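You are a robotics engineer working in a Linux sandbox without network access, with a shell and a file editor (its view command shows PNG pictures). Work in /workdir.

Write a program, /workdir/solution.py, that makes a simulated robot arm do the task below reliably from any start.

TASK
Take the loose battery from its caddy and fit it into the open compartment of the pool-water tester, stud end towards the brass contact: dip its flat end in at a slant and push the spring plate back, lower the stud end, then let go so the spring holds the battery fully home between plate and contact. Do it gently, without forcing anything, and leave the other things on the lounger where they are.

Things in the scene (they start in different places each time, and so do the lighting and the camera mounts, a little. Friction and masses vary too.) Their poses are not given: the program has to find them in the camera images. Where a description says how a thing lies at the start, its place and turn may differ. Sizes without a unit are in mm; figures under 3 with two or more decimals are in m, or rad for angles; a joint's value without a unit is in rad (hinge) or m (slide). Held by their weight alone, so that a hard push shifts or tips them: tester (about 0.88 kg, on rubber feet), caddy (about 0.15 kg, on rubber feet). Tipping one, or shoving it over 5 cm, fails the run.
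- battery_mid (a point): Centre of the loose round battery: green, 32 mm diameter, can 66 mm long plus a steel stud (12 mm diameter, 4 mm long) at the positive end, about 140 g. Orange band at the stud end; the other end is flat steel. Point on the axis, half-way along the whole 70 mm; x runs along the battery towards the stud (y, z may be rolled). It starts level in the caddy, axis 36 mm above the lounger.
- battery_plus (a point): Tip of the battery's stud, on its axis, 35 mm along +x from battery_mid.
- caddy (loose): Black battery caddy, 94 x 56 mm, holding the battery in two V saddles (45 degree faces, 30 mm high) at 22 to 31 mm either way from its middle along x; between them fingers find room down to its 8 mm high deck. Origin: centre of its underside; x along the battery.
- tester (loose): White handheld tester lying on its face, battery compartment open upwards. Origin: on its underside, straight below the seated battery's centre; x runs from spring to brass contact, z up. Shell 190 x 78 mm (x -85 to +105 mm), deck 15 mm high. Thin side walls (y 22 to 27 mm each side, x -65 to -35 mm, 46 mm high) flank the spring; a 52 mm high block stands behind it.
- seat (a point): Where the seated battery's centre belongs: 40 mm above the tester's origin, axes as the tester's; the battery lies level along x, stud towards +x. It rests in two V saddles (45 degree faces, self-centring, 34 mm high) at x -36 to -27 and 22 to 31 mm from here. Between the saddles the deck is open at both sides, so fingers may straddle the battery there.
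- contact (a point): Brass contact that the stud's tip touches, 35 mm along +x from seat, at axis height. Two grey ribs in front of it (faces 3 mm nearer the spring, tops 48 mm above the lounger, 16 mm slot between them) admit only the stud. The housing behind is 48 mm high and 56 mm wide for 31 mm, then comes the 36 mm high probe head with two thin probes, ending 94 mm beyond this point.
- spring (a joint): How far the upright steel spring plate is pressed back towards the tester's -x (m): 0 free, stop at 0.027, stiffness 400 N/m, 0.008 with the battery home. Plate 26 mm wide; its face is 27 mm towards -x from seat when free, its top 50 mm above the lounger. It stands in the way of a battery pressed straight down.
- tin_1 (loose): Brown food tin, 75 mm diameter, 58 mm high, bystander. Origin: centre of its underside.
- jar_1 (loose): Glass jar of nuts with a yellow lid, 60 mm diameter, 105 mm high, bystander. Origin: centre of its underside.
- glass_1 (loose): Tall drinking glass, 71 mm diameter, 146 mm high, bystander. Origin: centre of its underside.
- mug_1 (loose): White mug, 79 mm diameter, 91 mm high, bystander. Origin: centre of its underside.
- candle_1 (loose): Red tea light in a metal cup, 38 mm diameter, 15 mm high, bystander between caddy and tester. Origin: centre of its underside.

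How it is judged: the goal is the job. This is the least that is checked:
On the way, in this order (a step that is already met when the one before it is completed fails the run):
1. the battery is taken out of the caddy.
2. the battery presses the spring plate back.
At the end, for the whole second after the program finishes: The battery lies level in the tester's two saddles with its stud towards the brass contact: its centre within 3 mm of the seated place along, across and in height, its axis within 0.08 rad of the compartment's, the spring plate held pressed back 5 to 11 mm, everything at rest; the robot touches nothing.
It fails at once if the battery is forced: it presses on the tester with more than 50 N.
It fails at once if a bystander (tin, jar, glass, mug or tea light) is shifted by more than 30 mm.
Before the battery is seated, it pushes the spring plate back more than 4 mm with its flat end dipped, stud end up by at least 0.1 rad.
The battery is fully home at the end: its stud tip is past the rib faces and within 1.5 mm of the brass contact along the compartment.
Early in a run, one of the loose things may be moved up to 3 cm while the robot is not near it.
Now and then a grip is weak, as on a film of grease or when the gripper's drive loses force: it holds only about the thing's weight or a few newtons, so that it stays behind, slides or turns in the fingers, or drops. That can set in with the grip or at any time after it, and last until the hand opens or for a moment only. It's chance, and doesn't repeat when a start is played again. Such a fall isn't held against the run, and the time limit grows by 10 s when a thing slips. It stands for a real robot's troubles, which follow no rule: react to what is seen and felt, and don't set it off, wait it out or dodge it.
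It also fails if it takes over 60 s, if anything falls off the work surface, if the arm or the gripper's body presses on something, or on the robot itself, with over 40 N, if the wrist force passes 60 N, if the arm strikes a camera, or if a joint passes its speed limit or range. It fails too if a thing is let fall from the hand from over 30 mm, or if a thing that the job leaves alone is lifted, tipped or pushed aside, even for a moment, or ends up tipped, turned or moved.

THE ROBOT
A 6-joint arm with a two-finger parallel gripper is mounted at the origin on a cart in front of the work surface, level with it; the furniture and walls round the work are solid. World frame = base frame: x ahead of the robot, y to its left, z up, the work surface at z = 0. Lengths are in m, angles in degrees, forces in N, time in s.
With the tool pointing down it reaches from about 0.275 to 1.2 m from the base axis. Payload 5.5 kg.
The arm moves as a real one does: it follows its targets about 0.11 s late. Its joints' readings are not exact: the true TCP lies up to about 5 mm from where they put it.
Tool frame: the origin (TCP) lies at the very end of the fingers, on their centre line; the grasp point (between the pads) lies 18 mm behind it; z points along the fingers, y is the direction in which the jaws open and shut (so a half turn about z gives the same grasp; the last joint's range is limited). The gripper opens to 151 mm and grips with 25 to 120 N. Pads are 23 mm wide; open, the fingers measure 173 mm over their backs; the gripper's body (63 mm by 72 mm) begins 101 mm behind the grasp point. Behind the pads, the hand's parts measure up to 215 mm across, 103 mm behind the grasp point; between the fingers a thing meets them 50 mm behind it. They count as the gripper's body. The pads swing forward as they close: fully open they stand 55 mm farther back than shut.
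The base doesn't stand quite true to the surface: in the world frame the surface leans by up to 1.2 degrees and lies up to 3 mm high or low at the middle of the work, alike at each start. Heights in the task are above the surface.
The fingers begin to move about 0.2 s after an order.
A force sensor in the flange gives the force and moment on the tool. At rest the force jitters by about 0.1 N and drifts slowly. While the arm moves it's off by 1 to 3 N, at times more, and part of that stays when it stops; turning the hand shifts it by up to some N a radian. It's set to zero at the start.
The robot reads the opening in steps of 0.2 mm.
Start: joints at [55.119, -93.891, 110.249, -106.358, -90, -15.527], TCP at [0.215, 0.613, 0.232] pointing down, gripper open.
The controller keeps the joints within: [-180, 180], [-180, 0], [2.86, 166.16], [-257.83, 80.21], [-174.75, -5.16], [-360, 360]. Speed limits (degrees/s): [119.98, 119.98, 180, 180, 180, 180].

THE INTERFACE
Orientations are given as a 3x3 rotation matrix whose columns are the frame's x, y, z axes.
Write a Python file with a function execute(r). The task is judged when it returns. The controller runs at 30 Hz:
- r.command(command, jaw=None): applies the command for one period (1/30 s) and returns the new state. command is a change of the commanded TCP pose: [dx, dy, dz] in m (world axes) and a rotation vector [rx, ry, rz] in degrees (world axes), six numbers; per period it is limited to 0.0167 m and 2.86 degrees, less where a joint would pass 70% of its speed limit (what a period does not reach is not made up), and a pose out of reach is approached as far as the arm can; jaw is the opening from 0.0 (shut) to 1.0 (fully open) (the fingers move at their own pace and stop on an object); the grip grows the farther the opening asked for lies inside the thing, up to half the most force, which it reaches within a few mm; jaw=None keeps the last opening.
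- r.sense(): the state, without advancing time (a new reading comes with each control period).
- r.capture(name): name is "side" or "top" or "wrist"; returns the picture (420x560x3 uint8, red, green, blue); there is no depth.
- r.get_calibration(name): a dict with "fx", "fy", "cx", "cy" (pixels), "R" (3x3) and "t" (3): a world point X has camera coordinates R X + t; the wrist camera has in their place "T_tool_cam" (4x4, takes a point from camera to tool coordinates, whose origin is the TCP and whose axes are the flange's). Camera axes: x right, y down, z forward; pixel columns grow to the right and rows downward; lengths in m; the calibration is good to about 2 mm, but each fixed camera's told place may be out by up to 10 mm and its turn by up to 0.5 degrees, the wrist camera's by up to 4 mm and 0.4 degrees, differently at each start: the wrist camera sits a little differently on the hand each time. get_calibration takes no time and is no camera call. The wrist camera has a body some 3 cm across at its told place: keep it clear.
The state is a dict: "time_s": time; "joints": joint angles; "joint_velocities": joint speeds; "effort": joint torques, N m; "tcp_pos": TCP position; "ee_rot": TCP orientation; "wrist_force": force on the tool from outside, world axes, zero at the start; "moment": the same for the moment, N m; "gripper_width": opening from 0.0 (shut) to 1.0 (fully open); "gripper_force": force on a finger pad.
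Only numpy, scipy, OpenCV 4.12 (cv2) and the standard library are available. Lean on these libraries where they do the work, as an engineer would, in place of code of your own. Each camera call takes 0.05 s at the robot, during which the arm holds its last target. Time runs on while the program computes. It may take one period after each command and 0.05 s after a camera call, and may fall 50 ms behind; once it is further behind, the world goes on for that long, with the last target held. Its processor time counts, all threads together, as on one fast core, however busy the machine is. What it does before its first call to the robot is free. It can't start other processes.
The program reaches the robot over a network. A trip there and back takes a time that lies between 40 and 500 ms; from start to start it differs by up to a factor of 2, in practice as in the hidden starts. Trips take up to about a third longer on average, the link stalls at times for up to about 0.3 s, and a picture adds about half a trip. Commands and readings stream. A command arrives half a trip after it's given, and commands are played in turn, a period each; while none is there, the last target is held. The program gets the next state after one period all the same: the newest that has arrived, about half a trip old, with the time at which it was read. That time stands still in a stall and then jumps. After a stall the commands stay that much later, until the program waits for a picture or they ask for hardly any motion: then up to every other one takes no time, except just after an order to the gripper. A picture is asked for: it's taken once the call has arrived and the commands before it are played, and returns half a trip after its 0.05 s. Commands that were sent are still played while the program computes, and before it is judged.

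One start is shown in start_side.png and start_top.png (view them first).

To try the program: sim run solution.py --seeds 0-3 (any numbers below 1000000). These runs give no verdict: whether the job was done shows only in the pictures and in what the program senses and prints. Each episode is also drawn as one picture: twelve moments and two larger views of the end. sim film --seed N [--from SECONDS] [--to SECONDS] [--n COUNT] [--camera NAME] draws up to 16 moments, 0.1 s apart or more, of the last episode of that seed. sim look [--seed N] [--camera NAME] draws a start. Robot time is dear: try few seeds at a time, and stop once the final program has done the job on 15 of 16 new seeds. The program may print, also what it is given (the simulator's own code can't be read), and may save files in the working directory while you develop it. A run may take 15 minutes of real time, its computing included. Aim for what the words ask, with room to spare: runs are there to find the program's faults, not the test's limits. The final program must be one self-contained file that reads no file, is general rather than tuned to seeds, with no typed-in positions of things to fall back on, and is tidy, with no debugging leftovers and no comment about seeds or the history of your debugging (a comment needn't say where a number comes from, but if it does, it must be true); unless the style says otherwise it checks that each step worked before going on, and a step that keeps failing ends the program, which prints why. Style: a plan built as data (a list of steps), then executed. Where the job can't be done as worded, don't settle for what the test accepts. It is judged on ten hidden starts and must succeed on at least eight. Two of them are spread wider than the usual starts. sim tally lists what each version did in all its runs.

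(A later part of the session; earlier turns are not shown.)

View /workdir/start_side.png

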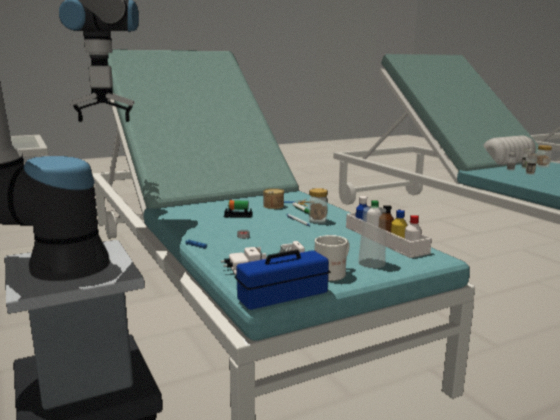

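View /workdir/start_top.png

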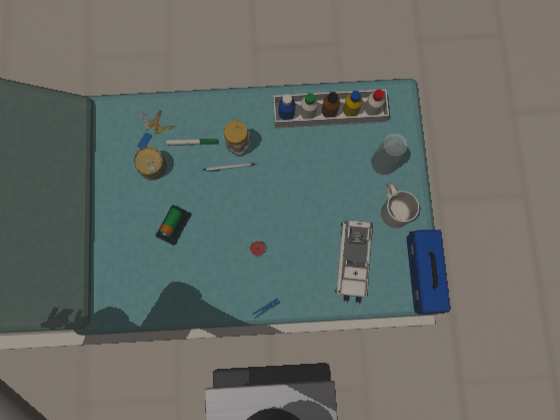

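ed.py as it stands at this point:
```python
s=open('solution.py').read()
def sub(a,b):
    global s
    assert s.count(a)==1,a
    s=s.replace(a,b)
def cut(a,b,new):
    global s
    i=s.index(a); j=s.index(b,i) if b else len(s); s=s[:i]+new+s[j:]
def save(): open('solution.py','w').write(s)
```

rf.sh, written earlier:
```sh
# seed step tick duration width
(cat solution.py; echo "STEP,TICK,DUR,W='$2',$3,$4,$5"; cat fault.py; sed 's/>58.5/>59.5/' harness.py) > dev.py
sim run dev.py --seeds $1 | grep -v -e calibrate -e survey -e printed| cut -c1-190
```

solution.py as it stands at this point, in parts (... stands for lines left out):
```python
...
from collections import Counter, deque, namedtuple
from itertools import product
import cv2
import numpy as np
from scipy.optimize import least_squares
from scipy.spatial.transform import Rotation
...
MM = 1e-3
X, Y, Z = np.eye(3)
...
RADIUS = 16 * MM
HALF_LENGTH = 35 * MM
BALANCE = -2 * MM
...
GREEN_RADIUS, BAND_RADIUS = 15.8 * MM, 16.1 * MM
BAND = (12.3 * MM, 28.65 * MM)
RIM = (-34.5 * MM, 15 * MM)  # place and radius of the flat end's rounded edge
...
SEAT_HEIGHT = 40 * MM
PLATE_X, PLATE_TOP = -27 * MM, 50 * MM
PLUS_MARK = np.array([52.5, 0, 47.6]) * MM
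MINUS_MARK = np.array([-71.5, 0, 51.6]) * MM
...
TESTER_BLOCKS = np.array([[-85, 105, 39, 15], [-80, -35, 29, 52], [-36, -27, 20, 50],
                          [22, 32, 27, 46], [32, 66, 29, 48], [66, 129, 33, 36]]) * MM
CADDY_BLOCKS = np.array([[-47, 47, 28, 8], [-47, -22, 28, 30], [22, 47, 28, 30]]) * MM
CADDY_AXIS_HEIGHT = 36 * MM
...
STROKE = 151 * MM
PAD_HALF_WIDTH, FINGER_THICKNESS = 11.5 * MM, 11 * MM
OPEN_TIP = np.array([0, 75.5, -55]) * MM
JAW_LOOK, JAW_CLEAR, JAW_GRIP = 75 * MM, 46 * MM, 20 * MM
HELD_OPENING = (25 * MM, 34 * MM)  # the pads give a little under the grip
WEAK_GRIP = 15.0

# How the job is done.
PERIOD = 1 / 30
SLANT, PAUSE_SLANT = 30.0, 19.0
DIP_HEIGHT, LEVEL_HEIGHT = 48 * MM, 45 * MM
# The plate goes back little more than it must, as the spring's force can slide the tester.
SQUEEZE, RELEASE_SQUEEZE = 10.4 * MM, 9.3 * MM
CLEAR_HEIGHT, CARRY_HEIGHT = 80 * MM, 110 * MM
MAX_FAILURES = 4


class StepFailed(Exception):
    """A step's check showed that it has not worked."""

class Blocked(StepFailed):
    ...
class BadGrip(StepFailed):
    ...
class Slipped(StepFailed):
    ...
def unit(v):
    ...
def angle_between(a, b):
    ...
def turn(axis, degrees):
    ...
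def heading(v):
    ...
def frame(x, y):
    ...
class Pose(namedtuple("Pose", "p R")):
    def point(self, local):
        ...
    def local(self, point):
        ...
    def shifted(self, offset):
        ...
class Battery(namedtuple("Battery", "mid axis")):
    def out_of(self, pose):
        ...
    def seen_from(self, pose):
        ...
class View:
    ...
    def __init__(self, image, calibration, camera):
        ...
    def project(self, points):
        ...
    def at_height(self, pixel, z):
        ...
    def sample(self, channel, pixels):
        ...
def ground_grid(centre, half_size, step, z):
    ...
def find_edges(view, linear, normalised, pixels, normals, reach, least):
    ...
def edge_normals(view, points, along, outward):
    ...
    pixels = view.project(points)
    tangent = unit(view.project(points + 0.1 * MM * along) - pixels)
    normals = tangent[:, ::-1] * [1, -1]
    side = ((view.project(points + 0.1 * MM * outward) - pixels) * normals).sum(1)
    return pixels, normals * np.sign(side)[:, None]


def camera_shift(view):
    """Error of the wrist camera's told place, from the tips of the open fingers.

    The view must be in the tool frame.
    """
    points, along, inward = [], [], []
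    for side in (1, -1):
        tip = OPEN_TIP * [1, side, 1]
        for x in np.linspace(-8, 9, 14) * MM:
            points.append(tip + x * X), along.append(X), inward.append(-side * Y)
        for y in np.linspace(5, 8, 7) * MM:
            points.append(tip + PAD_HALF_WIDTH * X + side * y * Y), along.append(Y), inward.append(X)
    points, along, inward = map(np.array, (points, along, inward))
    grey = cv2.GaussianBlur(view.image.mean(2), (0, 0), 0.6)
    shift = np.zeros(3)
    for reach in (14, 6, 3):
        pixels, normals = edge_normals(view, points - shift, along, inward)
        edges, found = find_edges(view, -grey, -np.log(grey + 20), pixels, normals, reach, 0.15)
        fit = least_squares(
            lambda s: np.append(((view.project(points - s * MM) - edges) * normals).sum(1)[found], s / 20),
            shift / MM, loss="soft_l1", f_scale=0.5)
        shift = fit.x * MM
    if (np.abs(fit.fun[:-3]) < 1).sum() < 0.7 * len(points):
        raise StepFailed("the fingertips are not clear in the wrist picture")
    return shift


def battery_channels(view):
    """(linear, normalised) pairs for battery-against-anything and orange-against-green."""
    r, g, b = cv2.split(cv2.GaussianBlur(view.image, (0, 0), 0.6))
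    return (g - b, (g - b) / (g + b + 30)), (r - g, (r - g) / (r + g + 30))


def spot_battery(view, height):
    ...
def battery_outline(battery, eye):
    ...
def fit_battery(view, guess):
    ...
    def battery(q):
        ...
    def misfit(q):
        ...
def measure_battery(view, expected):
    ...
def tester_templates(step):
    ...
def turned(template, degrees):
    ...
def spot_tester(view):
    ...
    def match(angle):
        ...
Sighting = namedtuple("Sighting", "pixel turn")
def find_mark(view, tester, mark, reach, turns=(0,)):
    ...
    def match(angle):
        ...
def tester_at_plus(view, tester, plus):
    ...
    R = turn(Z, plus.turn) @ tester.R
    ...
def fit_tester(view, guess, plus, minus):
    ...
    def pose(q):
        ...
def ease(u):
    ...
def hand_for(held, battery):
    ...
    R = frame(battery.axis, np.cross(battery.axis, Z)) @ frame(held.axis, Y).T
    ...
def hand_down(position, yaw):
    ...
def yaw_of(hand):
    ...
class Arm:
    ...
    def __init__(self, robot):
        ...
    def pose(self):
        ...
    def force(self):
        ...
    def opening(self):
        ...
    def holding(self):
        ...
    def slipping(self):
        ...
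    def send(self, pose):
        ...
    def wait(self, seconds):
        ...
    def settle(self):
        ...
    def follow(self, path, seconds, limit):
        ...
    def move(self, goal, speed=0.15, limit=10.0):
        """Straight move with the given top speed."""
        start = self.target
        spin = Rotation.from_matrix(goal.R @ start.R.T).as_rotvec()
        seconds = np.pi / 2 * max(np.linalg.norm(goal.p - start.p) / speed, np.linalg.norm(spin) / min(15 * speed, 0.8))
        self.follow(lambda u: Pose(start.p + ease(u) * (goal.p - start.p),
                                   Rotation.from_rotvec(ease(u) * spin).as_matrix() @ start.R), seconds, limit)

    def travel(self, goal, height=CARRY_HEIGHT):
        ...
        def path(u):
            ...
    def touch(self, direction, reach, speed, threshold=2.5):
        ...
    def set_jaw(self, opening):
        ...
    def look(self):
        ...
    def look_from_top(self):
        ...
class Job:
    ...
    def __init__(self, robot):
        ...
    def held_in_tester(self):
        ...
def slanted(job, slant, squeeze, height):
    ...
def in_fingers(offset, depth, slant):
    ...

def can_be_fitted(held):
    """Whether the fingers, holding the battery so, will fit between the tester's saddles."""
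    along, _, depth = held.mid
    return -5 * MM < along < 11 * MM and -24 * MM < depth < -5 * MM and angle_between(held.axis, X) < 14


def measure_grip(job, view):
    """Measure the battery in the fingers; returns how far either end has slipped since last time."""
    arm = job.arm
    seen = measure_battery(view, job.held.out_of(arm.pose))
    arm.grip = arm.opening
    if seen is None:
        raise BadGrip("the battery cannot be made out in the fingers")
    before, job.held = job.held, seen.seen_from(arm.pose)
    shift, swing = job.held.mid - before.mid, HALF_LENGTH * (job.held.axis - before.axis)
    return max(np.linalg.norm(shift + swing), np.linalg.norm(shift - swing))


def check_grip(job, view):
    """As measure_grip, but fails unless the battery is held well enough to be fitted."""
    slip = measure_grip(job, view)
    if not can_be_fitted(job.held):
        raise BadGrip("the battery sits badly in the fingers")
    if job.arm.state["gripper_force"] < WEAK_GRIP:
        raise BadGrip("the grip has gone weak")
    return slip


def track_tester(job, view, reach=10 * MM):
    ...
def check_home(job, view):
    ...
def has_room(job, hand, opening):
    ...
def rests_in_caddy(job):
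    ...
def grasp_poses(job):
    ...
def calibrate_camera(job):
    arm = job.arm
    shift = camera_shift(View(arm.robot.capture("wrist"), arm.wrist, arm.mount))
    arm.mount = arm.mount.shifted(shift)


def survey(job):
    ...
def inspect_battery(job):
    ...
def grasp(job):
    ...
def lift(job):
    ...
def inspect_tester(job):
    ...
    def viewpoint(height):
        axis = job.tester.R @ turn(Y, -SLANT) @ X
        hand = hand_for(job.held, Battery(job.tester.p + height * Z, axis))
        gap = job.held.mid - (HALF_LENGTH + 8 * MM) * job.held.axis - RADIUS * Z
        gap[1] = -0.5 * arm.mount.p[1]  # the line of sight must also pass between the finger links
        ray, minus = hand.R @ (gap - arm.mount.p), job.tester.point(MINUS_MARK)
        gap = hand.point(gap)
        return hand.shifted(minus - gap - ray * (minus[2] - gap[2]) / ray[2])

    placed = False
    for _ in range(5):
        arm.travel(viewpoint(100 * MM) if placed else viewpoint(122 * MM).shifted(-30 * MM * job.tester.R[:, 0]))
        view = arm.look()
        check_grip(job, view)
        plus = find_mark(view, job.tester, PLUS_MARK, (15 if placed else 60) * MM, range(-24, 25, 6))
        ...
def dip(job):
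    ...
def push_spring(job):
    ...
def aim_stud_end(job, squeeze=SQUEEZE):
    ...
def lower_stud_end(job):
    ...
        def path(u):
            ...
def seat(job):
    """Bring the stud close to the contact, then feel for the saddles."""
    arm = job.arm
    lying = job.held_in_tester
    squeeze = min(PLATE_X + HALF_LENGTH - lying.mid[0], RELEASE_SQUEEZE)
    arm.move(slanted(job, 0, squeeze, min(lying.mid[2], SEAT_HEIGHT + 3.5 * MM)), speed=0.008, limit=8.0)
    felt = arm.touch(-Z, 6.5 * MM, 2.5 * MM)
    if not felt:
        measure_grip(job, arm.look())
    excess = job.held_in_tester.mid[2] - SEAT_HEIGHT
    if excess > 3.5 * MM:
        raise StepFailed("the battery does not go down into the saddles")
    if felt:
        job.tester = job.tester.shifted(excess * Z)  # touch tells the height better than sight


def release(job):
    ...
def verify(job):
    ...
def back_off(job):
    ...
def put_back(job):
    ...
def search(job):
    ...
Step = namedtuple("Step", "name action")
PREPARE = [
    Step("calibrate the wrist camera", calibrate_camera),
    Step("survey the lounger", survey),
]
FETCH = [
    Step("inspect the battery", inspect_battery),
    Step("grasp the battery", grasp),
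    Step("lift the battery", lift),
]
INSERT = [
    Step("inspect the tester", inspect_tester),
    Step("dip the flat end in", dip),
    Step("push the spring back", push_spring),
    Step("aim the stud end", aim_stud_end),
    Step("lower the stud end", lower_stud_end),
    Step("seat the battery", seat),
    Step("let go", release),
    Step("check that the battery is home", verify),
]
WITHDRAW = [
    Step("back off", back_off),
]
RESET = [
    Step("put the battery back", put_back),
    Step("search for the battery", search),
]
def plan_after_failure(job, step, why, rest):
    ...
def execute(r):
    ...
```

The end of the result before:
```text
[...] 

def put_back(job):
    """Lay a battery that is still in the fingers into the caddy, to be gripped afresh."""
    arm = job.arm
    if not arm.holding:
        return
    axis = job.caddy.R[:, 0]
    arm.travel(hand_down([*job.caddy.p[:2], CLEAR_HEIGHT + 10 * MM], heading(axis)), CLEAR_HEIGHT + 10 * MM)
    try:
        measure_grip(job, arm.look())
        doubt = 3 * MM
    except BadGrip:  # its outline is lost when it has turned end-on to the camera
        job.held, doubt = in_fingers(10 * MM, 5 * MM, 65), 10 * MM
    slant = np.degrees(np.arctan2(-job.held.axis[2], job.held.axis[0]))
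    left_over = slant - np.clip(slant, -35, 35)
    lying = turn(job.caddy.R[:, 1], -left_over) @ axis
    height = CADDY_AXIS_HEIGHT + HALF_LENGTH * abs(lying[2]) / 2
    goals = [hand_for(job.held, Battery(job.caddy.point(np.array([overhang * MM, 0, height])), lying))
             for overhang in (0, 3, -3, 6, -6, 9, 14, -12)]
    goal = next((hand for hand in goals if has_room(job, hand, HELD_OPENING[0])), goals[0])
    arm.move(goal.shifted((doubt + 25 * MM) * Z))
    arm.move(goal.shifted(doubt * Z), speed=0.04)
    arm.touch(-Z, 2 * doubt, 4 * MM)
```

```bash
cd /workdir; python3 - <<'E'
from ed import *
sub('''    check_grip(job, view)
    track_tester(job, view)
    lying''','''    measure_grip(job, view)
    track_tester(job, view)
    lying''')
sub('''    if felt:
        job.tester = job.tester.shifted(excess * Z)  # touch tells the height better than sight''','''    if felt:  # touch refines the height found by sight
        job.tester = job.tester.shifted(np.clip(excess, -1.5 * MM, 1.5 * MM) * Z)''')
sub('''        seconds = np.pi / 2 * max(np.linalg.norm(goal.p - start.p) / speed, np.linalg.norm(spin) / min(15 * speed, 0.8))
''','''        spin_rate = min(15 * speed, 0.8)
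        seconds = np.pi / 2 * max(np.linalg.norm(goal.p - start.p) / speed, np.linalg.norm(spin) / spin_rate)
''')
save()
E
mkdir -p L; for s in $(seq 100 147); do for c in top wrist; do cp $(sim look --seed $s --camera $c | cut -d' ' -f2) L/${c}_$s.png; done; done
cat > t6.py <<'E'
from solution import *
import pickle
np.set_printoptions(precision=1,suppress=True)
d=pickle.load(open('d/r_05af.pkl','rb')); O=[]
for s in range(100,148):
    c=d['cal'];T=c['T_tool_cam']
    try: sh=camera_shift(View(cv2.imread(f'L/wrist_{s}.png')[...,::-1],c,Pose(T[:3,3],T[:3,:3])))*1e3
    except StepFailed as e: sh=e
    o=cv2.imread(f'L/top_{s}.png'); c=d['top']; v=View(o[...,::-1],c,Pose(-c['R'].T@c['t'],c['R'].T))
    b=spot_battery(v,.036); t=spot_tester(v); print(s,sh,b is not None,round(heading(-t.R[:,0])),end=' | ')
    if b: cv2.arrowedLine(o,*[tuple(v.project(b.mid+k*b.axis).round().astype(int)) for k in (-.035,.035)],(255,255,255),2)
    cv2.polylines(o,[v.project(t.point(np.array([[-85,39,15],[105,39,15],[130,0,15],[105,-39,15],[-85,-39,15]])*MM)).round().astype(np.int32)],True,(0,0,255))
    O.append(o[110:340,100:460])
cv2.imwrite('m.png',np.vstack([np.hstack(O[i:i+6]) for i in range(0,48,6)]))
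E
python3 t6.py; echo; bash rf.sh 10 push_spring 1 9999 31.9
```

View /workdir/m.png

```text
100 [1.  1.  1.3] True -14 | 101 [0.4 0.4 2.2] True 6 | 102 [-2.7  1.1 -2.7] True -8 | 103 [ 0.4 -1.1  0.7] True -14 | 104 [0.4 1.6 1.8] True -22 | 105 the fingertips are not clear in the wrist picture True 2 | 106 [-1.9  0.6  2.1] True -2 | 107 the fingertips are not clear in the wrist picture True 6 | 108 [ 1.4  1.2 -1.2] True -12 | 109 [-2.6 -3.1  1.3] True -8 | 110 [0.8 0.7 2.9] True -2 | 111 [-0.4  0.1  1.2] True 2 | 112 [-2.  -1.5  1.6] True -22 | 113 [-4.8 -0.   0.8] True 2 | 114 [-0.1  0.8 -1.2] True 6 | 115 [-3.2  1.1 -3.4] True 10 | 116 [-4.8  2.8 -0.2] True -6 | 117 [-2.8  0.4 -2.9] True -8 | 118 [-1.5  2.  -0.5] True -12 | 119 [ 2.5 -0.3  2.9] True -10 | 120 [-2.1  2.7 -0.3] True 6 | 121 [-3.8 -1.6  2. ] True 10 | 122 [-0.1  0.2 -1.5] True -6 | 123 [-0.9  1.3  2.4] True -12 | 124 [ 0.9  0.5 -0.5] True 4 | 125 [-1.5 -0.5  1.2] True -14 | 126 [-0.7  1.9  0.5] True 20 | 127 [-0.2  2.3 -0.8] True 16 | 128 [-4.  -1.2  0.3] True -2 | 129 [ 0.3  2.5 -0.4] True 18 | 130 [ 0.5 -2.7  0.3] True -2 | 131 [-3.2  2.3 -0.4] True -16 | 132 [-1.5 -0.6  2.2] True 0 | 133 [-4.3  0.9  2. ] True 6 | 134 [-3.4  3.4 -1.1] True 4 | 135 [-0.1  2.1 -2.8] True 18 | 136 [-2.6  4.2 -1. ] True -8 | 137 [-5.1 -0.7  0.1] True 6 | 138 [-3.   5.9  1. ] True 20 | 139 [0.7 1.4 2.4] True 6 | 140 [-1.6  1.9  2. ] True -12 | 141 [ 0.7 -0.2  3.7] True -10 | 142 [ 1.2 -0.2  1.7] True 20 | 143 [-0.4  0.3 -1.8] True 6 | 144 [-2.   1.5 -3.4] True -16 | 145 [0.6 0.3 4. ] True -14 | 146 [ 0.7 -2.9  0.7] True -6 | 147 the fingertips are not clear in the wrist picture True 10 | 
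seed 10: ran (51.73 s, 0.25 s of it while the program computed)
  peaks (forces smoothed over 0.04 s; joint_speed as a share of its limit): {'wrist_N': 11.51, 'joint_speed': 0.29}
      5.5 inspect_battery  inT [  43.  -366.3   35.8] [57.3  0.6] F [-4.9 -0.3  0.2] T [ 474. -243.    0.] 166.0
      7.8 grasp            held [  2.    0.3 -17.6] [ 0. -0.] w 29.2 g 59 inT [  43.3 -366.3   35.4] [57.3  0.6] F [-0.8  0.3  9.7] T [ 474. -243.    0.] 166.0
      9.1 lift             held [  2.   -0.  -17.8] [-0.1  0.1] w 29.0 g 61 inT [  43.  -366.3   65.6] [57.3  0.5] F [-4.9 -0.2 -1.7] T [ 474. -243.    0.] 166.0
     13.7 inspect_tester   held [  2.   -0.  -17.9] [-0.1  0.1] w 29.0 g 61 inT [-23.2  -2.3  98.3] [-0.1 28.6] F [-2.1  2.4 -1.5] T [ 484.8 -275.6    1.9] 166.1
     15.7 dip              held [  2.   -0.  -17.9] [-0.1  0.1] w 29.0 g 61 inT [ 8.5 -0.  65.5] [-0.  28.6] F [-1.8  2.6 -1.5] T [ 484.8 -275.6    1.9] 166.1
     16.2 push_spring      held [  2.   -0.  -17.9] [-0.1  0.1] w 31.9 g 2 inT [ 8.5 -0.1 65.4] [ 0.  28.7] F [-1.9  2.9 -1.5] T [ 484.8 -275.6    1.9] 166.1
    16.2 s: could not push the spring back: the battery slips
     16.9 back_off         held [  2.   -0.  -17.9] [-0.1  0.1] w 31.9 g 2 inT [ 8.5 -0.1 94.6] [ 0.  28.7] F [-2.2  2.5 -1.5] T [ 484.8 -275.6    1.9] 166.1
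     18.4 inspect_tester   held [  2.   -0.  -18.6] [-0.1 -0. ] w 31.9 g 2 inT [-52.5  -3.3 122.6] [ 0.  28.8] F [-1.6  2.7 -1.5] T [ 484.8 -275.6    1.9] 166.1
    18.4 s: could not inspect the tester: the grip has gone weak
     18.6 back_off         held [  2.   -0.  -18.6] [-0.1 -0. ] w 31.9 g 2 inT [-52.5  -3.3 122.6] [ 0.  28.8] F [-1.7  2.8 -1.7] T [ 484.8 -275.6    1.9] 166.1
     25.6 put_back         inT [  61.  -395.4   33.9] [57.3  0.6] F [-5.4  0.1 -1.4] T [ 484.8 -275.6    1.9] 166.1
     26.3 search           inT [  60.4 -395.3   34. ] [57.3  0.6] F [-5.  -0.4 -0.4] T [ 484.8 -275.6    1.9] 166.1
     27.7 inspect_battery  inT [  60.3 -395.1   34.1] [57.3  0.7] F [-4.9 -0.4 -0.2] T [ 484.8 -275.6    1.9] 166.1
     30.1 grasp            held [  2.    0.3 -17.6] [ 0. -0.] w 29.2 g 59 inT [  60.5 -395.1   33.8] [57.3  0.7] F [-1.   0.6 10.2] T [ 484.8 -275.6    1.9] 166.1
     31.3 lift             held [  1.9  -0.  -17.5] [-0.   0.2] w 29.0 g 61 inT [  60.2 -395.2   63.7] [57.3  0.6] F [-5.  -0.5 -1.7] T [ 484.8 -275.6    1.9] 166.1
     35.7 inspect_tester   held [  1.8  -0.  -17.5] [0.  0.3] w 29.0 g 61 inT [-23.9  -2.4  99.9] [-0.1 28.5] F [-1.7  2.5 -1.2] T [ 484.8 -275.7    1.8] 166.1
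     37.6 dip              held [  1.8  -0.  -17.5] [0.  0.3] w 29.0 g 61 inT [ 8.5  0.  65.5] [ 0.  28.6] F [-2.   2.8 -1.6] T [ 484.8 -275.7    1.8] 166.1
     39.5 push_spring      held [  1.8  -0.  -17.5] [0.  0.3] w 29.0 g 61 inT [-5.9  0.  65.5] [ 0.  28.6] F [2.3 3.3 0.1] T [ 484.8 -275.7    1.8] 166.1
     41.5 aim_stud_end     held [  2.   -0.1 -17.9] [0.  0.2] w 29.0 g 61 inT [-3.8  0.5 59.9] [-0.  18.7] F [1.6 3.7 0.5] T [ 484.7 -275.1    1.8] 166.1
     46.0 lower_stud_end   held [  1.8  -0.1 -17.4] [-0.   0.4] w 29.0 g 61 inT [-2.6  0.2 44.5] [ 0.  -0.3] F [ 1.   2.6 -0.9] T [ 484.4 -274.8    1.8] 166.1
     48.4 seat             held [  1.8  -0.1 -17.4] [-0.   0.4] w 29.0 g 61 inT [-1.3  0.  40.5] [0. 0.] F [1.6 4.6 2.9] T [ 484.4 -274.8    1.6] 166.1
     49.6 release          inT [-1.   0.2 40. ] [-0.  0.] F [-3.4  3.2  0.5] T [ 484.4 -274.8    1.6] 166.1
     50.2 verify           inT [-0.2  0.4 39.4] [-0.2 -0.3] F [-2.7  2.5 -0.7] T [ 484.6 -275.     1.6] 166.1
    The battery is home.
    d/r_74b8.pkl
seed 10 drawn, picture: /workdir/pics/film_56_10.png
1 run
```

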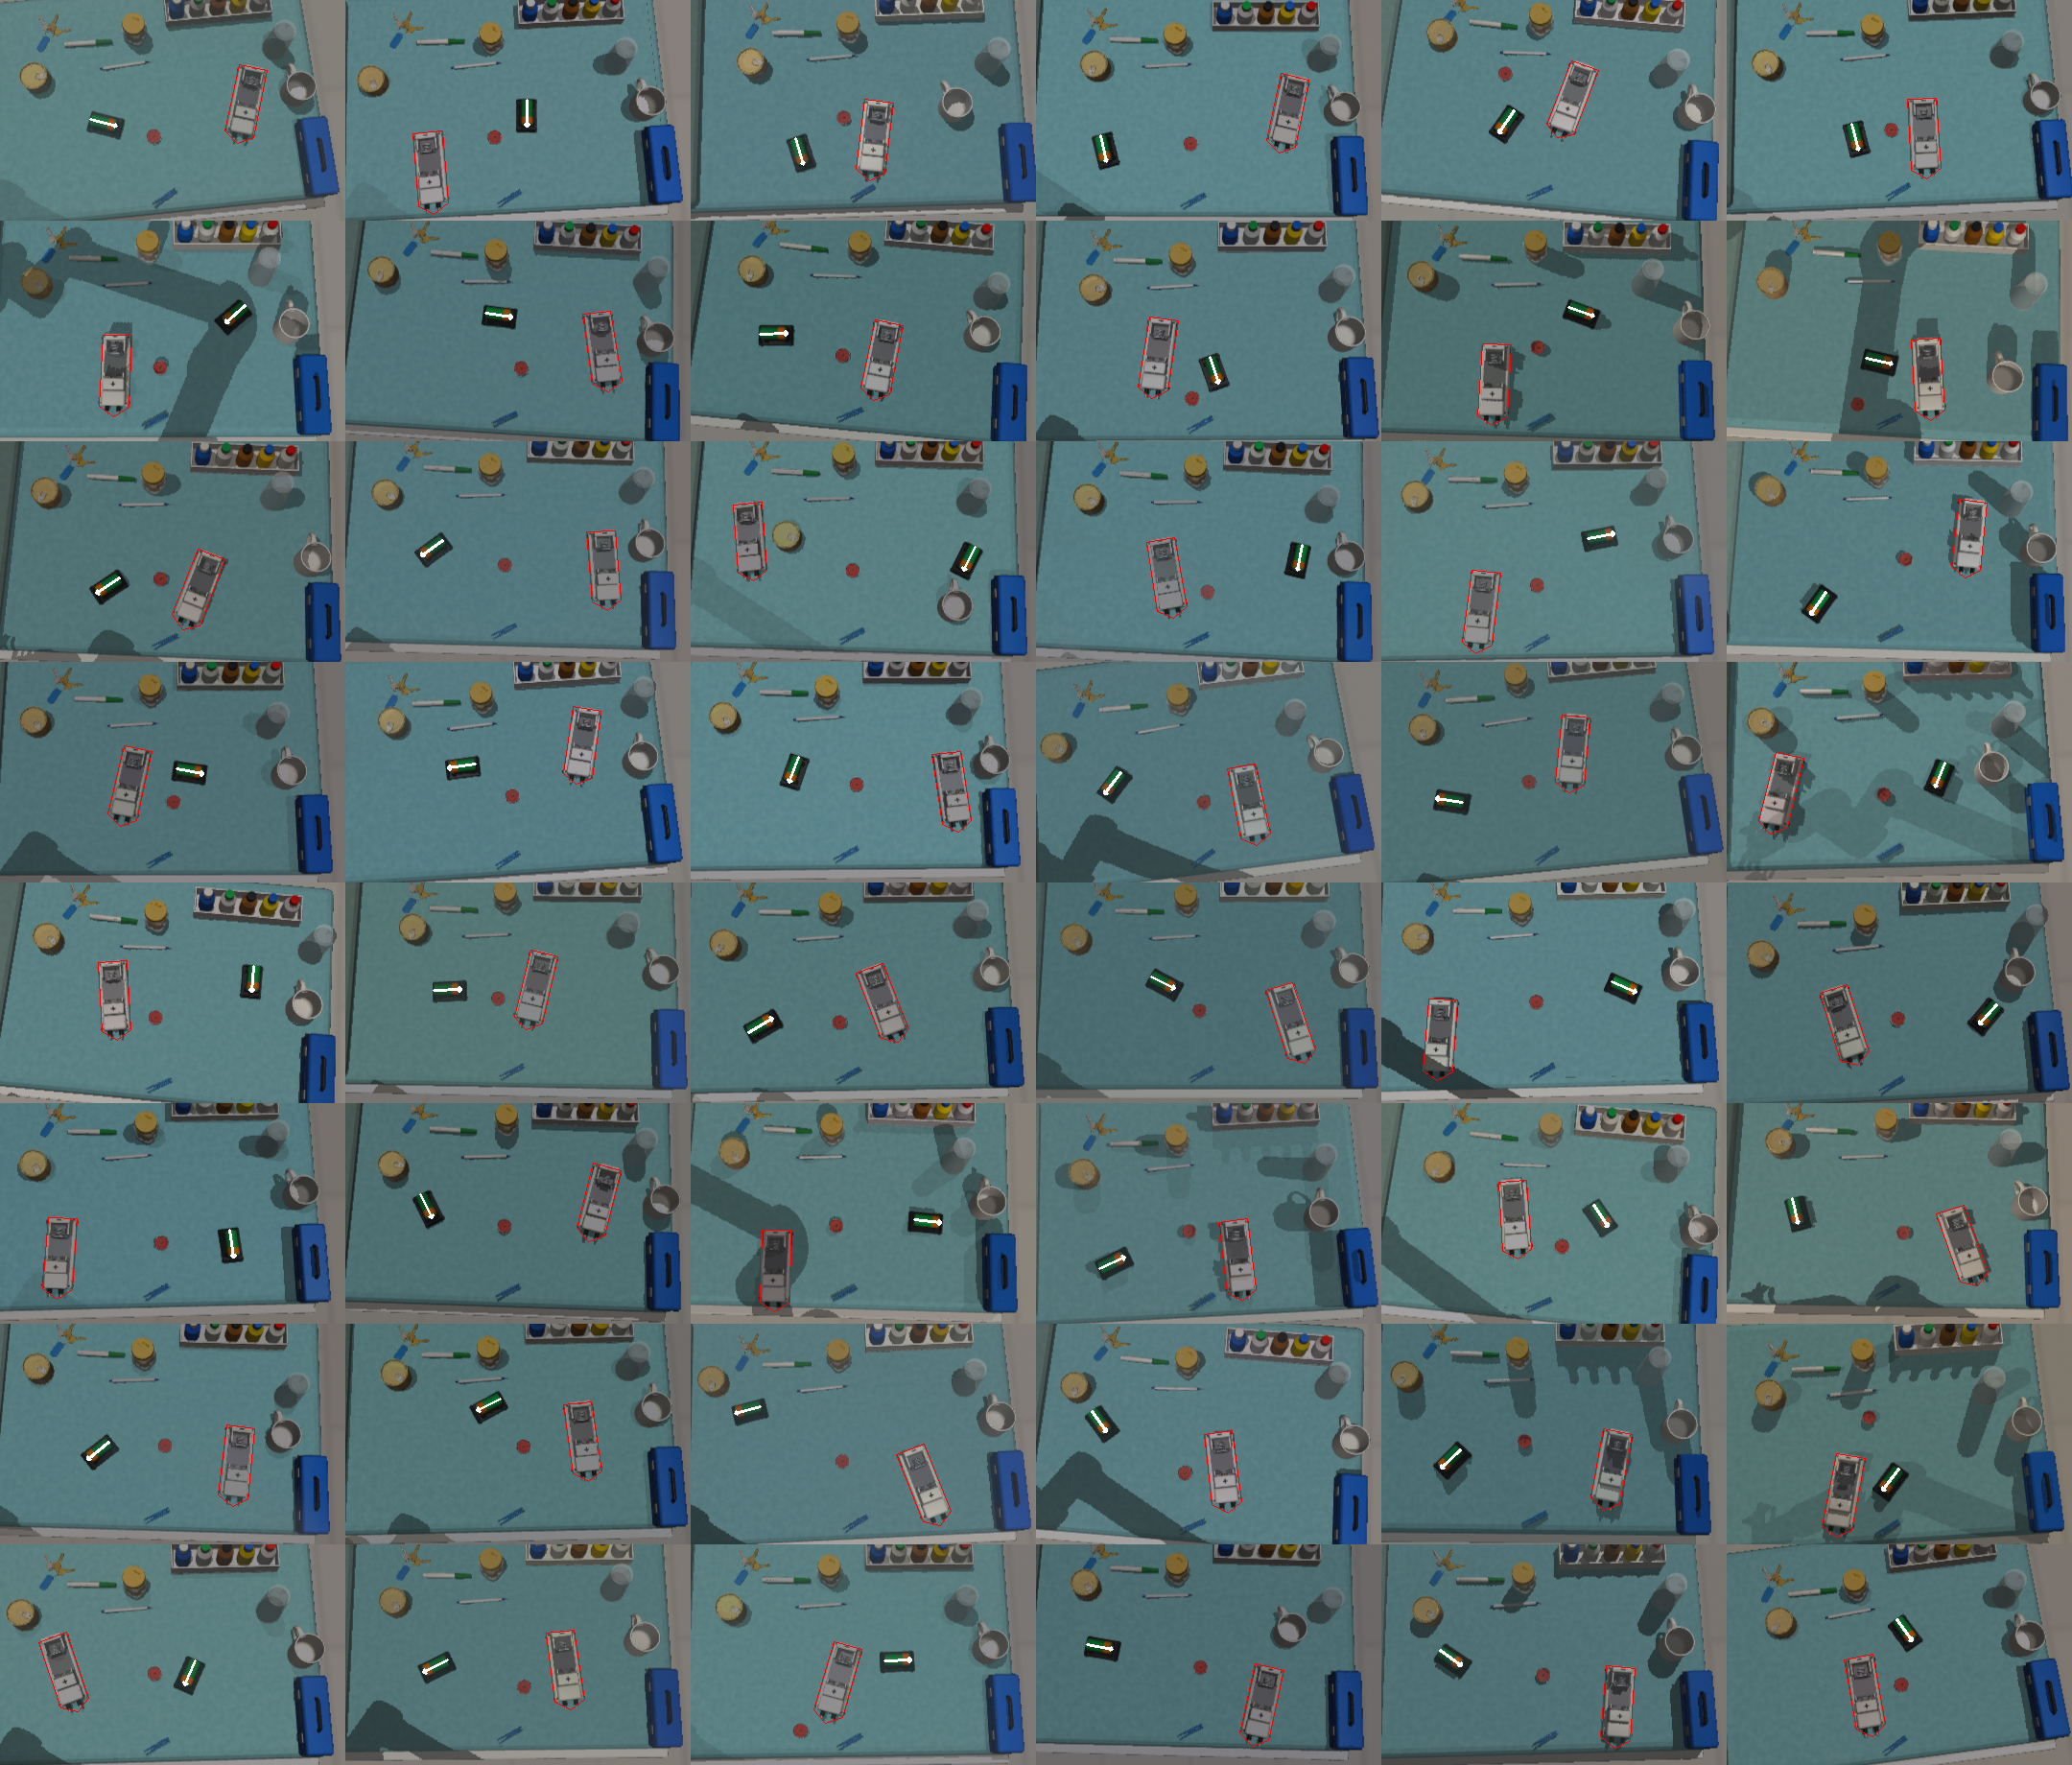

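```bash
cd /workdir; python3 -c "
import cv2,numpy as np
cv2.imwrite('m.png',np.vstack([cv2.resize(cv2.imread(f'L/wrist_{s}.png')[215:335,60:500],None,fx=3.5,fy=3.5) for s in (105,107,147,138)]))"
```

View /workdir/m.png

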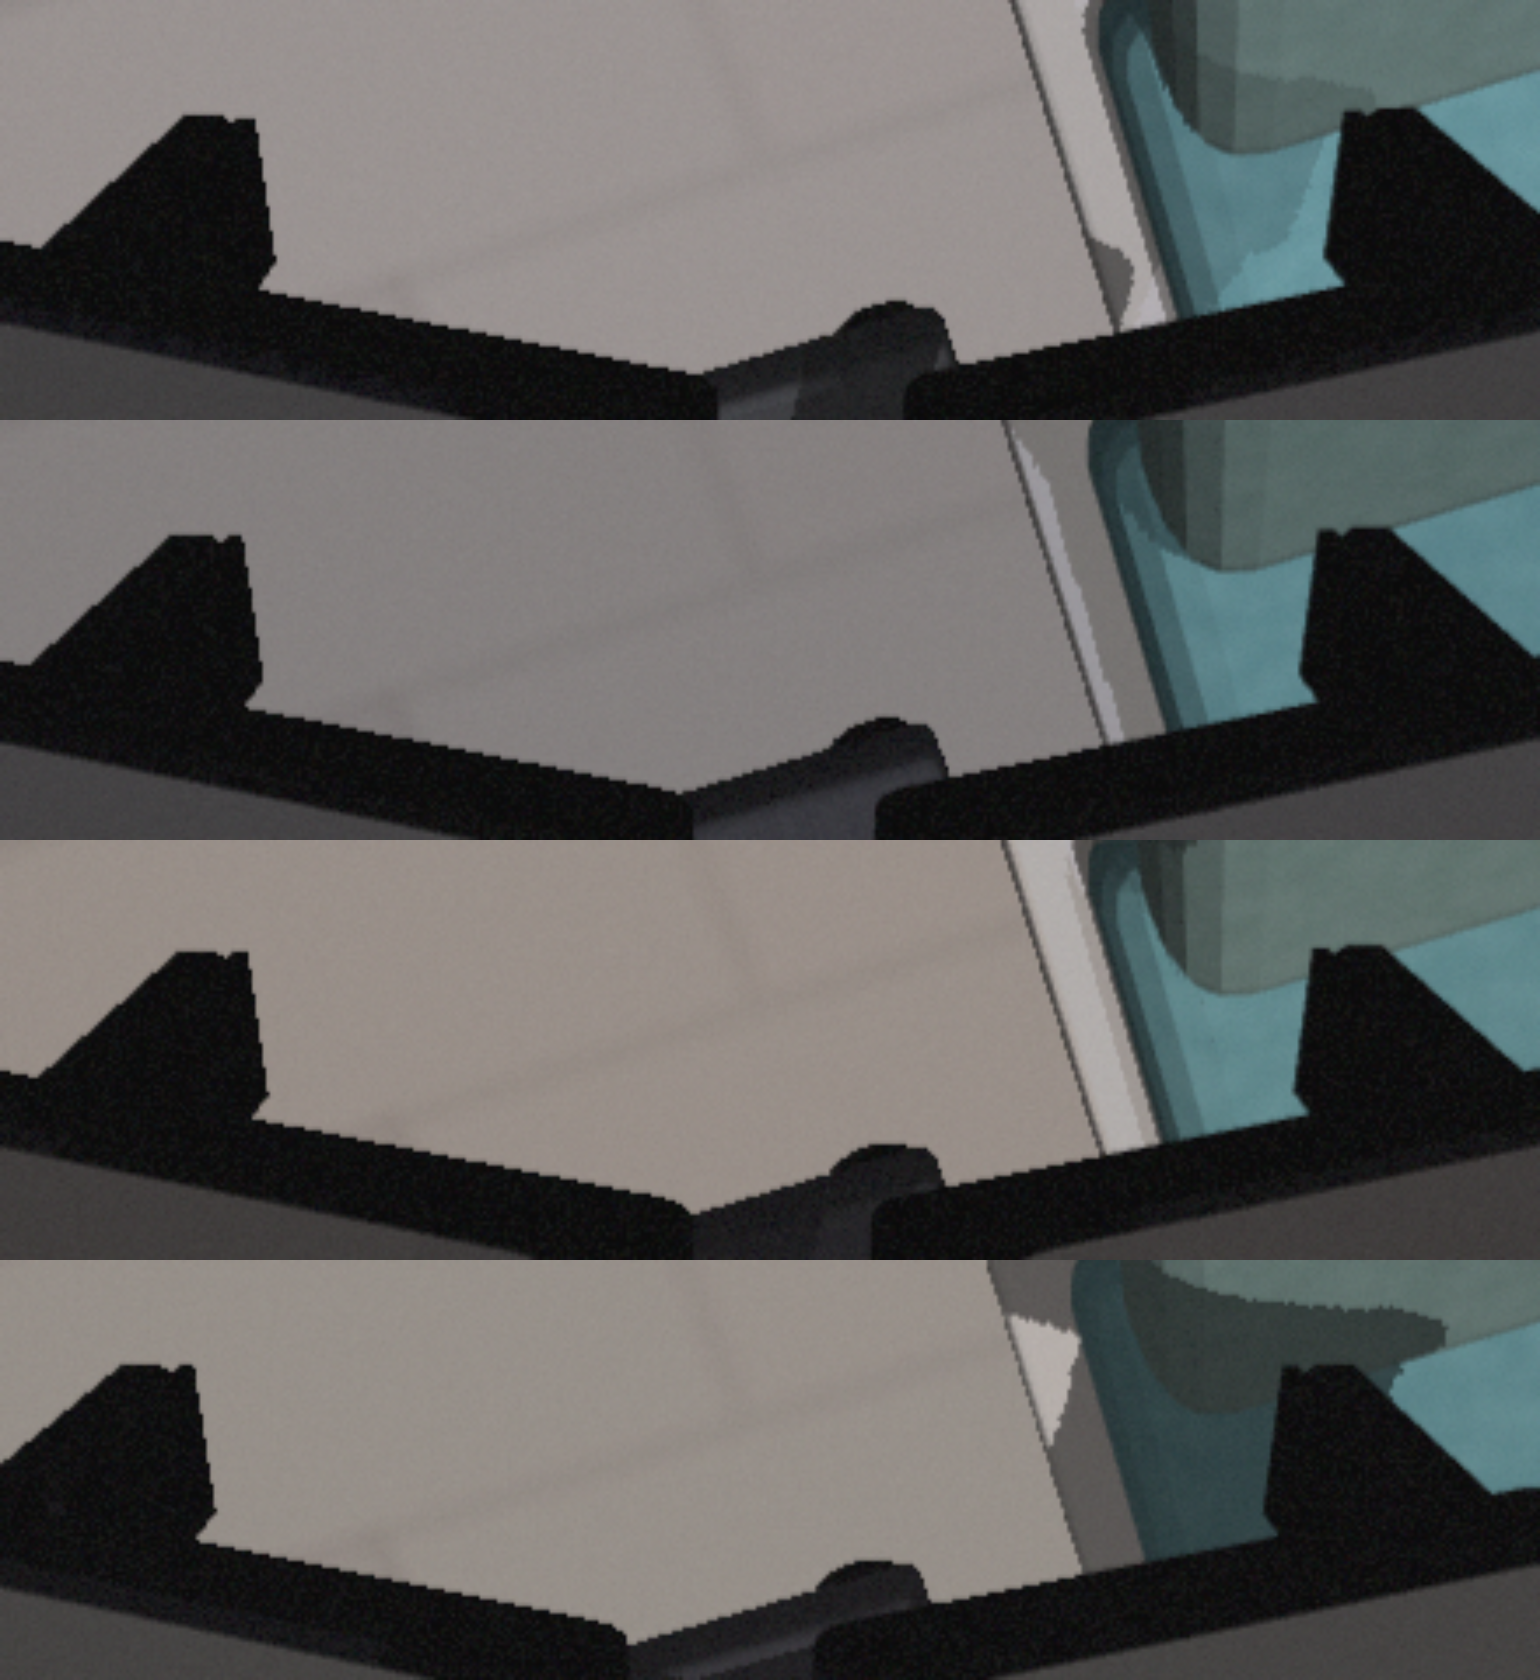

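```bash
cd /workdir; python3 - <<'E'
from ed import *
sub('''def camera_shift(view):
    """Error of the wrist camera's told place, from the tips of the open fingers.

    The view must be in the tool frame.
    """''','''def refine_mount(view):
    """The wrist camera's place and roll on the hand, from the tips of the open fingers.

    The view's camera is the told mount, in the tool frame.
    """''')
cut("    shift = np.zeros(3)\n","def battery_channels",'''    told = view.camera

    def misfit(q):
        view.camera = Pose(told.p + q[:3] * MM, told.R @ turn(Z, q[3]))
        return np.append(((view.project(points) - edges) * normals).sum(1)[found], q / [20, 20, 20, 2])

    q = np.zeros(4)
    for reach in (18, 10, 5, 3):
        pixels, normals = edge_normals(view, points, along, inward)
        edges, found = find_edges(view, -grey, -np.log(grey + 20), pixels, normals, reach, 0.15)
        q = least_squares(misfit, q, loss="soft_l1", f_scale=0.5).x
        residuals = misfit(q)[:-4]
    if (np.abs(residuals) < 1.5).sum() < 0.7 * len(points):
        raise StepFailed("the fingertips are not clear in the wrist picture")
    return view.camera


''')
sub('''    shift = camera_shift(View(arm.robot.capture("wrist"), arm.wrist, arm.mount))
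    arm.mount = arm.mount.shifted(shift)
''','''    arm.mount = refine_mount(View(arm.robot.capture("wrist"), arm.wrist, arm.mount))
''')
sub("80 * MM, 110 * MM","80 * MM, 118 * MM")
save()
E
python3 - <<'E'
from solution import *
import pickle,glob
np.set_printoptions(precision=1,suppress=True)
c=pickle.load(open('d/r_05af.pkl','rb'))['cal'];T=c['T_tool_cam'];M=Pose(T[:3,3],T[:3,:3])
I=[cv2.imread(f'L/wrist_{s}.png')[...,::-1] for s in range(100,148)]+[pickle.load(open(f,'rb'))['wrist'][0] for f in glob.glob('d/s_*')]
for im in I:
    m=refine_mount(View(im,c,M)); print((m.p-M.p)*1e3,round(Rotation.from_matrix(M.R.T@m.R).as_rotvec(degrees=True)[2],2),end=' | ')
E
python3 -m pyflakes solution.py; awk 'length>120' solution.py; sed -n 1,75p solution.py; sim run solution.py --seeds 200-207 | grep -v printed
```

```text
[1.  0.9 1.3] -0.24 | [0.3 0.5 2.2] 0.28 | [-2.7  1.2 -2.7] 0.2 | [ 0.4 -1.1  0.7] 0.01 | [0.4 1.6 1.8] 0.0 | [-2.1 -2.5  1.4] 0.4 | [-1.9  0.6  2.1] 0.05 | [-1.3  0.1 -0.7] 0.44 | [ 1.4  1.2 -1.2] -0.11 | [-2.6 -3.2  1.2] -0.28 | [0.8 0.8 2.9] 0.13 | [-0.4  0.2  1.2] 0.36 | [-2.  -1.4  1.6] 0.29 | [-4.8 -0.   0.8] -0.08 | [-0.1  0.9 -1.2] 0.15 | [-3.2  1.1 -3.4] -0.01 | [-4.8  2.8 -0.2] -0.18 | [-2.8  0.4 -2.9] -0.07 | [-1.5  2.  -0.5] -0.14 | [ 2.5 -0.4  2.9] -0.29 | [-2.1  2.7 -0.3] -0.13 | [-3.8 -1.6  2. ] 0.27 | [-0.1  0.2 -1.5] -0.12 | [-0.9  1.4  2.3] 0.34 | [ 0.9  0.6 -0.5] 0.35 | [-1.5 -0.5  1.2] 0.06 | [-0.7  1.9  0.5] 0.1 | [-0.3  2.3 -0.8] 0.16 | [-4.  -1.2  0.3] -0.11 | [ 0.3  2.5 -0.4] 0.01 | [ 0.5 -2.7  0.3] 0.37 | [-3.2  2.3 -0.4] 0.21 | [-1.6 -0.5  2.2] 0.16 | [-4.3  0.9  2. ] -0.07 | [-3.4  3.4 -1.1] -0.15 | [-0.1  2.2 -2.8] 0.24 | [-2.6  4.2 -1. ] 0.03 | [-5.1 -0.7  0.1] -0.01 | [-3.   5.9  1. ] 0.06 | [0.7 1.4 2.4] 0.04 | [-1.6  1.9  2. ] 0.22 | [ 0.7 -0.2  3.7] -0.01 | [ 1.2 -0.2  1.7] 0.23 | [-0.4  0.3 -1.8] 0.16 | [-2.1  1.5 -3.5] -0.21 | [0.6 0.4 4. ] 0.26 | [ 0.7 -3.   0.7] -0.24 | [-0.9  0.1 -2.6] 0.38 | [-2.9  1.2  3.4] -0.02 |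 [ 1.9 -0.8 -0.3] -0.03 | [ 0.9 -0.1  2.1] 0.31 | [ 1.7 -0.1  0.5] -0.09 | [-2.   0.8 -2.3] 0.28 | [0.2 3.6 1.6] 0.22 | [-0.4  1.8  1.8] -0.16 | [-1.5 -1.5  2.6] 0.0 | [-4.  -0.3 -1. ] -0.11 | [ 1.2  3.5 -1. ] 0.27 | [-1.1  1.8  1.9] 0.26 | [-1.5 -0.9  1.9] 0.18 | [0.3 0.  1.6] 0.11 | [-1.3 -0.3  3.8] 0.22 | [-1.9  4.5  3.4] 0.03 | [-1.6  0.8  2.6] 0.1 | """Fit the loose battery into the pool-water tester.

The top camera finds things roughly. The wrist camera then measures the held
battery and the tester in one picture, so that errors of the arm and of the
camera's mount cancel. The last millimetres are made by touch.
"""
from collections import Counter, deque, namedtuple
from itertools import product

import cv2
import numpy as np
from scipy.optimize import least_squares
from scipy.spatial.transform import Rotation

cv2.setNumThreads(1)

MM = 1e-3
X, Y, Z = np.eye(3)

# Battery: places are along its axis, from its middle towards the stud.
RADIUS = 16 * MM
HALF_LENGTH = 35 * MM
BALANCE = -2 * MM
# Its paintwork as the wrist camera sees it.
GREEN_RADIUS, BAND_RADIUS = 15.8 * MM, 16.1 * MM
BAND = (12.3 * MM, 28.65 * MM)
RIM = (-34.5 * MM, 15 * MM)  # place and radius of the flat end's rounded edge

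# Tester, in its own frame.
SEAT_HEIGHT = 40 * MM
PLATE_X, PLATE_TOP = -27 * MM, 50 * MM
PLUS_MARK = np.array([52.5, 0, 47.6]) * MM
MINUS_MARK = np.array([-71.5, 0, 51.6]) * MM

# What a fingertip could land on: (x from, x to, half width, height).
TESTER_BLOCKS = np.array([[-85, 105, 39, 15], [-80, -35, 29, 52], [-36, -27, 20, 50],
                          [22, 32, 27, 46], [32, 66, 29, 48], [66, 129, 33, 36]]) * MM
CADDY_BLOCKS = np.array([[-47, 47, 28, 8], [-47, -22, 28, 30], [22, 47, 28, 30]]) * MM
CADDY_AXIS_HEIGHT = 36 * MM

# Hand, in the tool frame.
STROKE = 151 * MM
PAD_HALF_WIDTH, FINGER_THICKNESS = 11.5 * MM, 11 * MM
OPEN_TIP = np.array([0, 75.5, -55]) * MM
JAW_LOOK, JAW_CLEAR, JAW_GRIP = 75 * MM, 46 * MM, 20 * MM
HELD_OPENING = (25 * MM, 34 * MM)  # the pads give a little under the grip
WEAK_GRIP = 15.0

# How the job is done.
PERIOD = 1 / 30
SLANT, PAUSE_SLANT = 30.0, 19.0
DIP_HEIGHT, LEVEL_HEIGHT = 48 * MM, 45 * MM
# The plate goes back little more than it must, as the spring's force can slide the tester.
SQUEEZE, RELEASE_SQUEEZE = 10.4 * MM, 9.3 * MM
CLEAR_HEIGHT, CARRY_HEIGHT = 80 * MM, 118 * MM
MAX_FAILURES = 4


class StepFailed(Exception):
    """A step's check showed that it has not worked."""


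class Blocked(StepFailed):
    """A motion met an unexpected force."""


class BadGrip(StepFailed):
    """The battery must be gripped afresh."""


class Slipped(StepFailed):
    """The grip changed during a motion."""


# ------------------------------------------------------------------ geometry
seed 200: ran (26.38 s)
  peaks (forces smoothed over 0.04 s; joint_speed as a share of its limit): {'wrist_N': 11.12, 'joint_speed': 0.44}
    The battery is home.
seed 201: ran (27.62 s)
  peaks (forces smoothed over 0.04 s; joint_speed as a share of its limit): {'wrist_N': 19.56, 'joint_speed': 0.59}
    The battery is home.
seed 202: ran (27.32 s, 0.06 s of it while the program computed)
  peaks (forces smoothed over 0.04 s; joint_speed as a share of its limit): {'wrist_N': 22.56, 'joint_speed': 0.57}
    The battery is home.
seed 203: ran (27.05 s, 0.12 s of it while the program computed)
  peaks (forces smoothed over 0.04 s; joint_speed as a share of its limit): {'wrist_N': 10.7, 'joint_speed': 0.62}
    The battery is home.
seed 204: ran (33.06 s, 0.17 s of it while the program computed)
  peaks (forces smoothed over 0.04 s; joint_speed as a share of its limit): {'wrist_N': 11.14, 'joint_speed': 0.45}
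    7.7 s: could not lift the battery: the battery has left the fingers
    The battery is home.
seed 205: ran (36.14 s, 0.19 s of it while the program computed)
  peaks (forces smoothed over 0.04 s; joint_speed as a share of its limit): {'wrist_N': 12.05, 'joint_speed': 0.57}
    17.5 s: could not aim the stud end: the battery slips
    The battery is home.
seed 206: ran (27.89 s, 0.17 s of it while the program computed)
  peaks (forces smoothed over 0.04 s; joint_speed as a share of its limit): {'wrist_N': 15.39, 'joint_speed': 0.3}
    The battery is home.
seed 207: ran (25.47 s, 0.1 s of it while the program computed)
  peaks (forces smoothed over 0.04 s; joint_speed as a share of its limit): {'wrist_N': 10.94, 'joint_speed': 0.5}
    The battery is home.
seed 200 drawn, picture: /workdir/pics/film_64_200.png
seed 201 drawn, picture: /workdir/pics/film_64_201.png
seed 202 drawn, picture: /workdir/pics/film_64_202.png
seed 203 drawn, picture: /workdir/pics/film_64_203.png
seed 204 drawn, picture: /workdir/pics/film_64_204.png
seed 205 drawn, picture: /workdir/pics/film_64_205.png
seed 206 drawn, picture: /workdir/pics/film_64_206.png
seed 207 drawn, picture: /workdir/pics/film_64_207.png
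8 run
```

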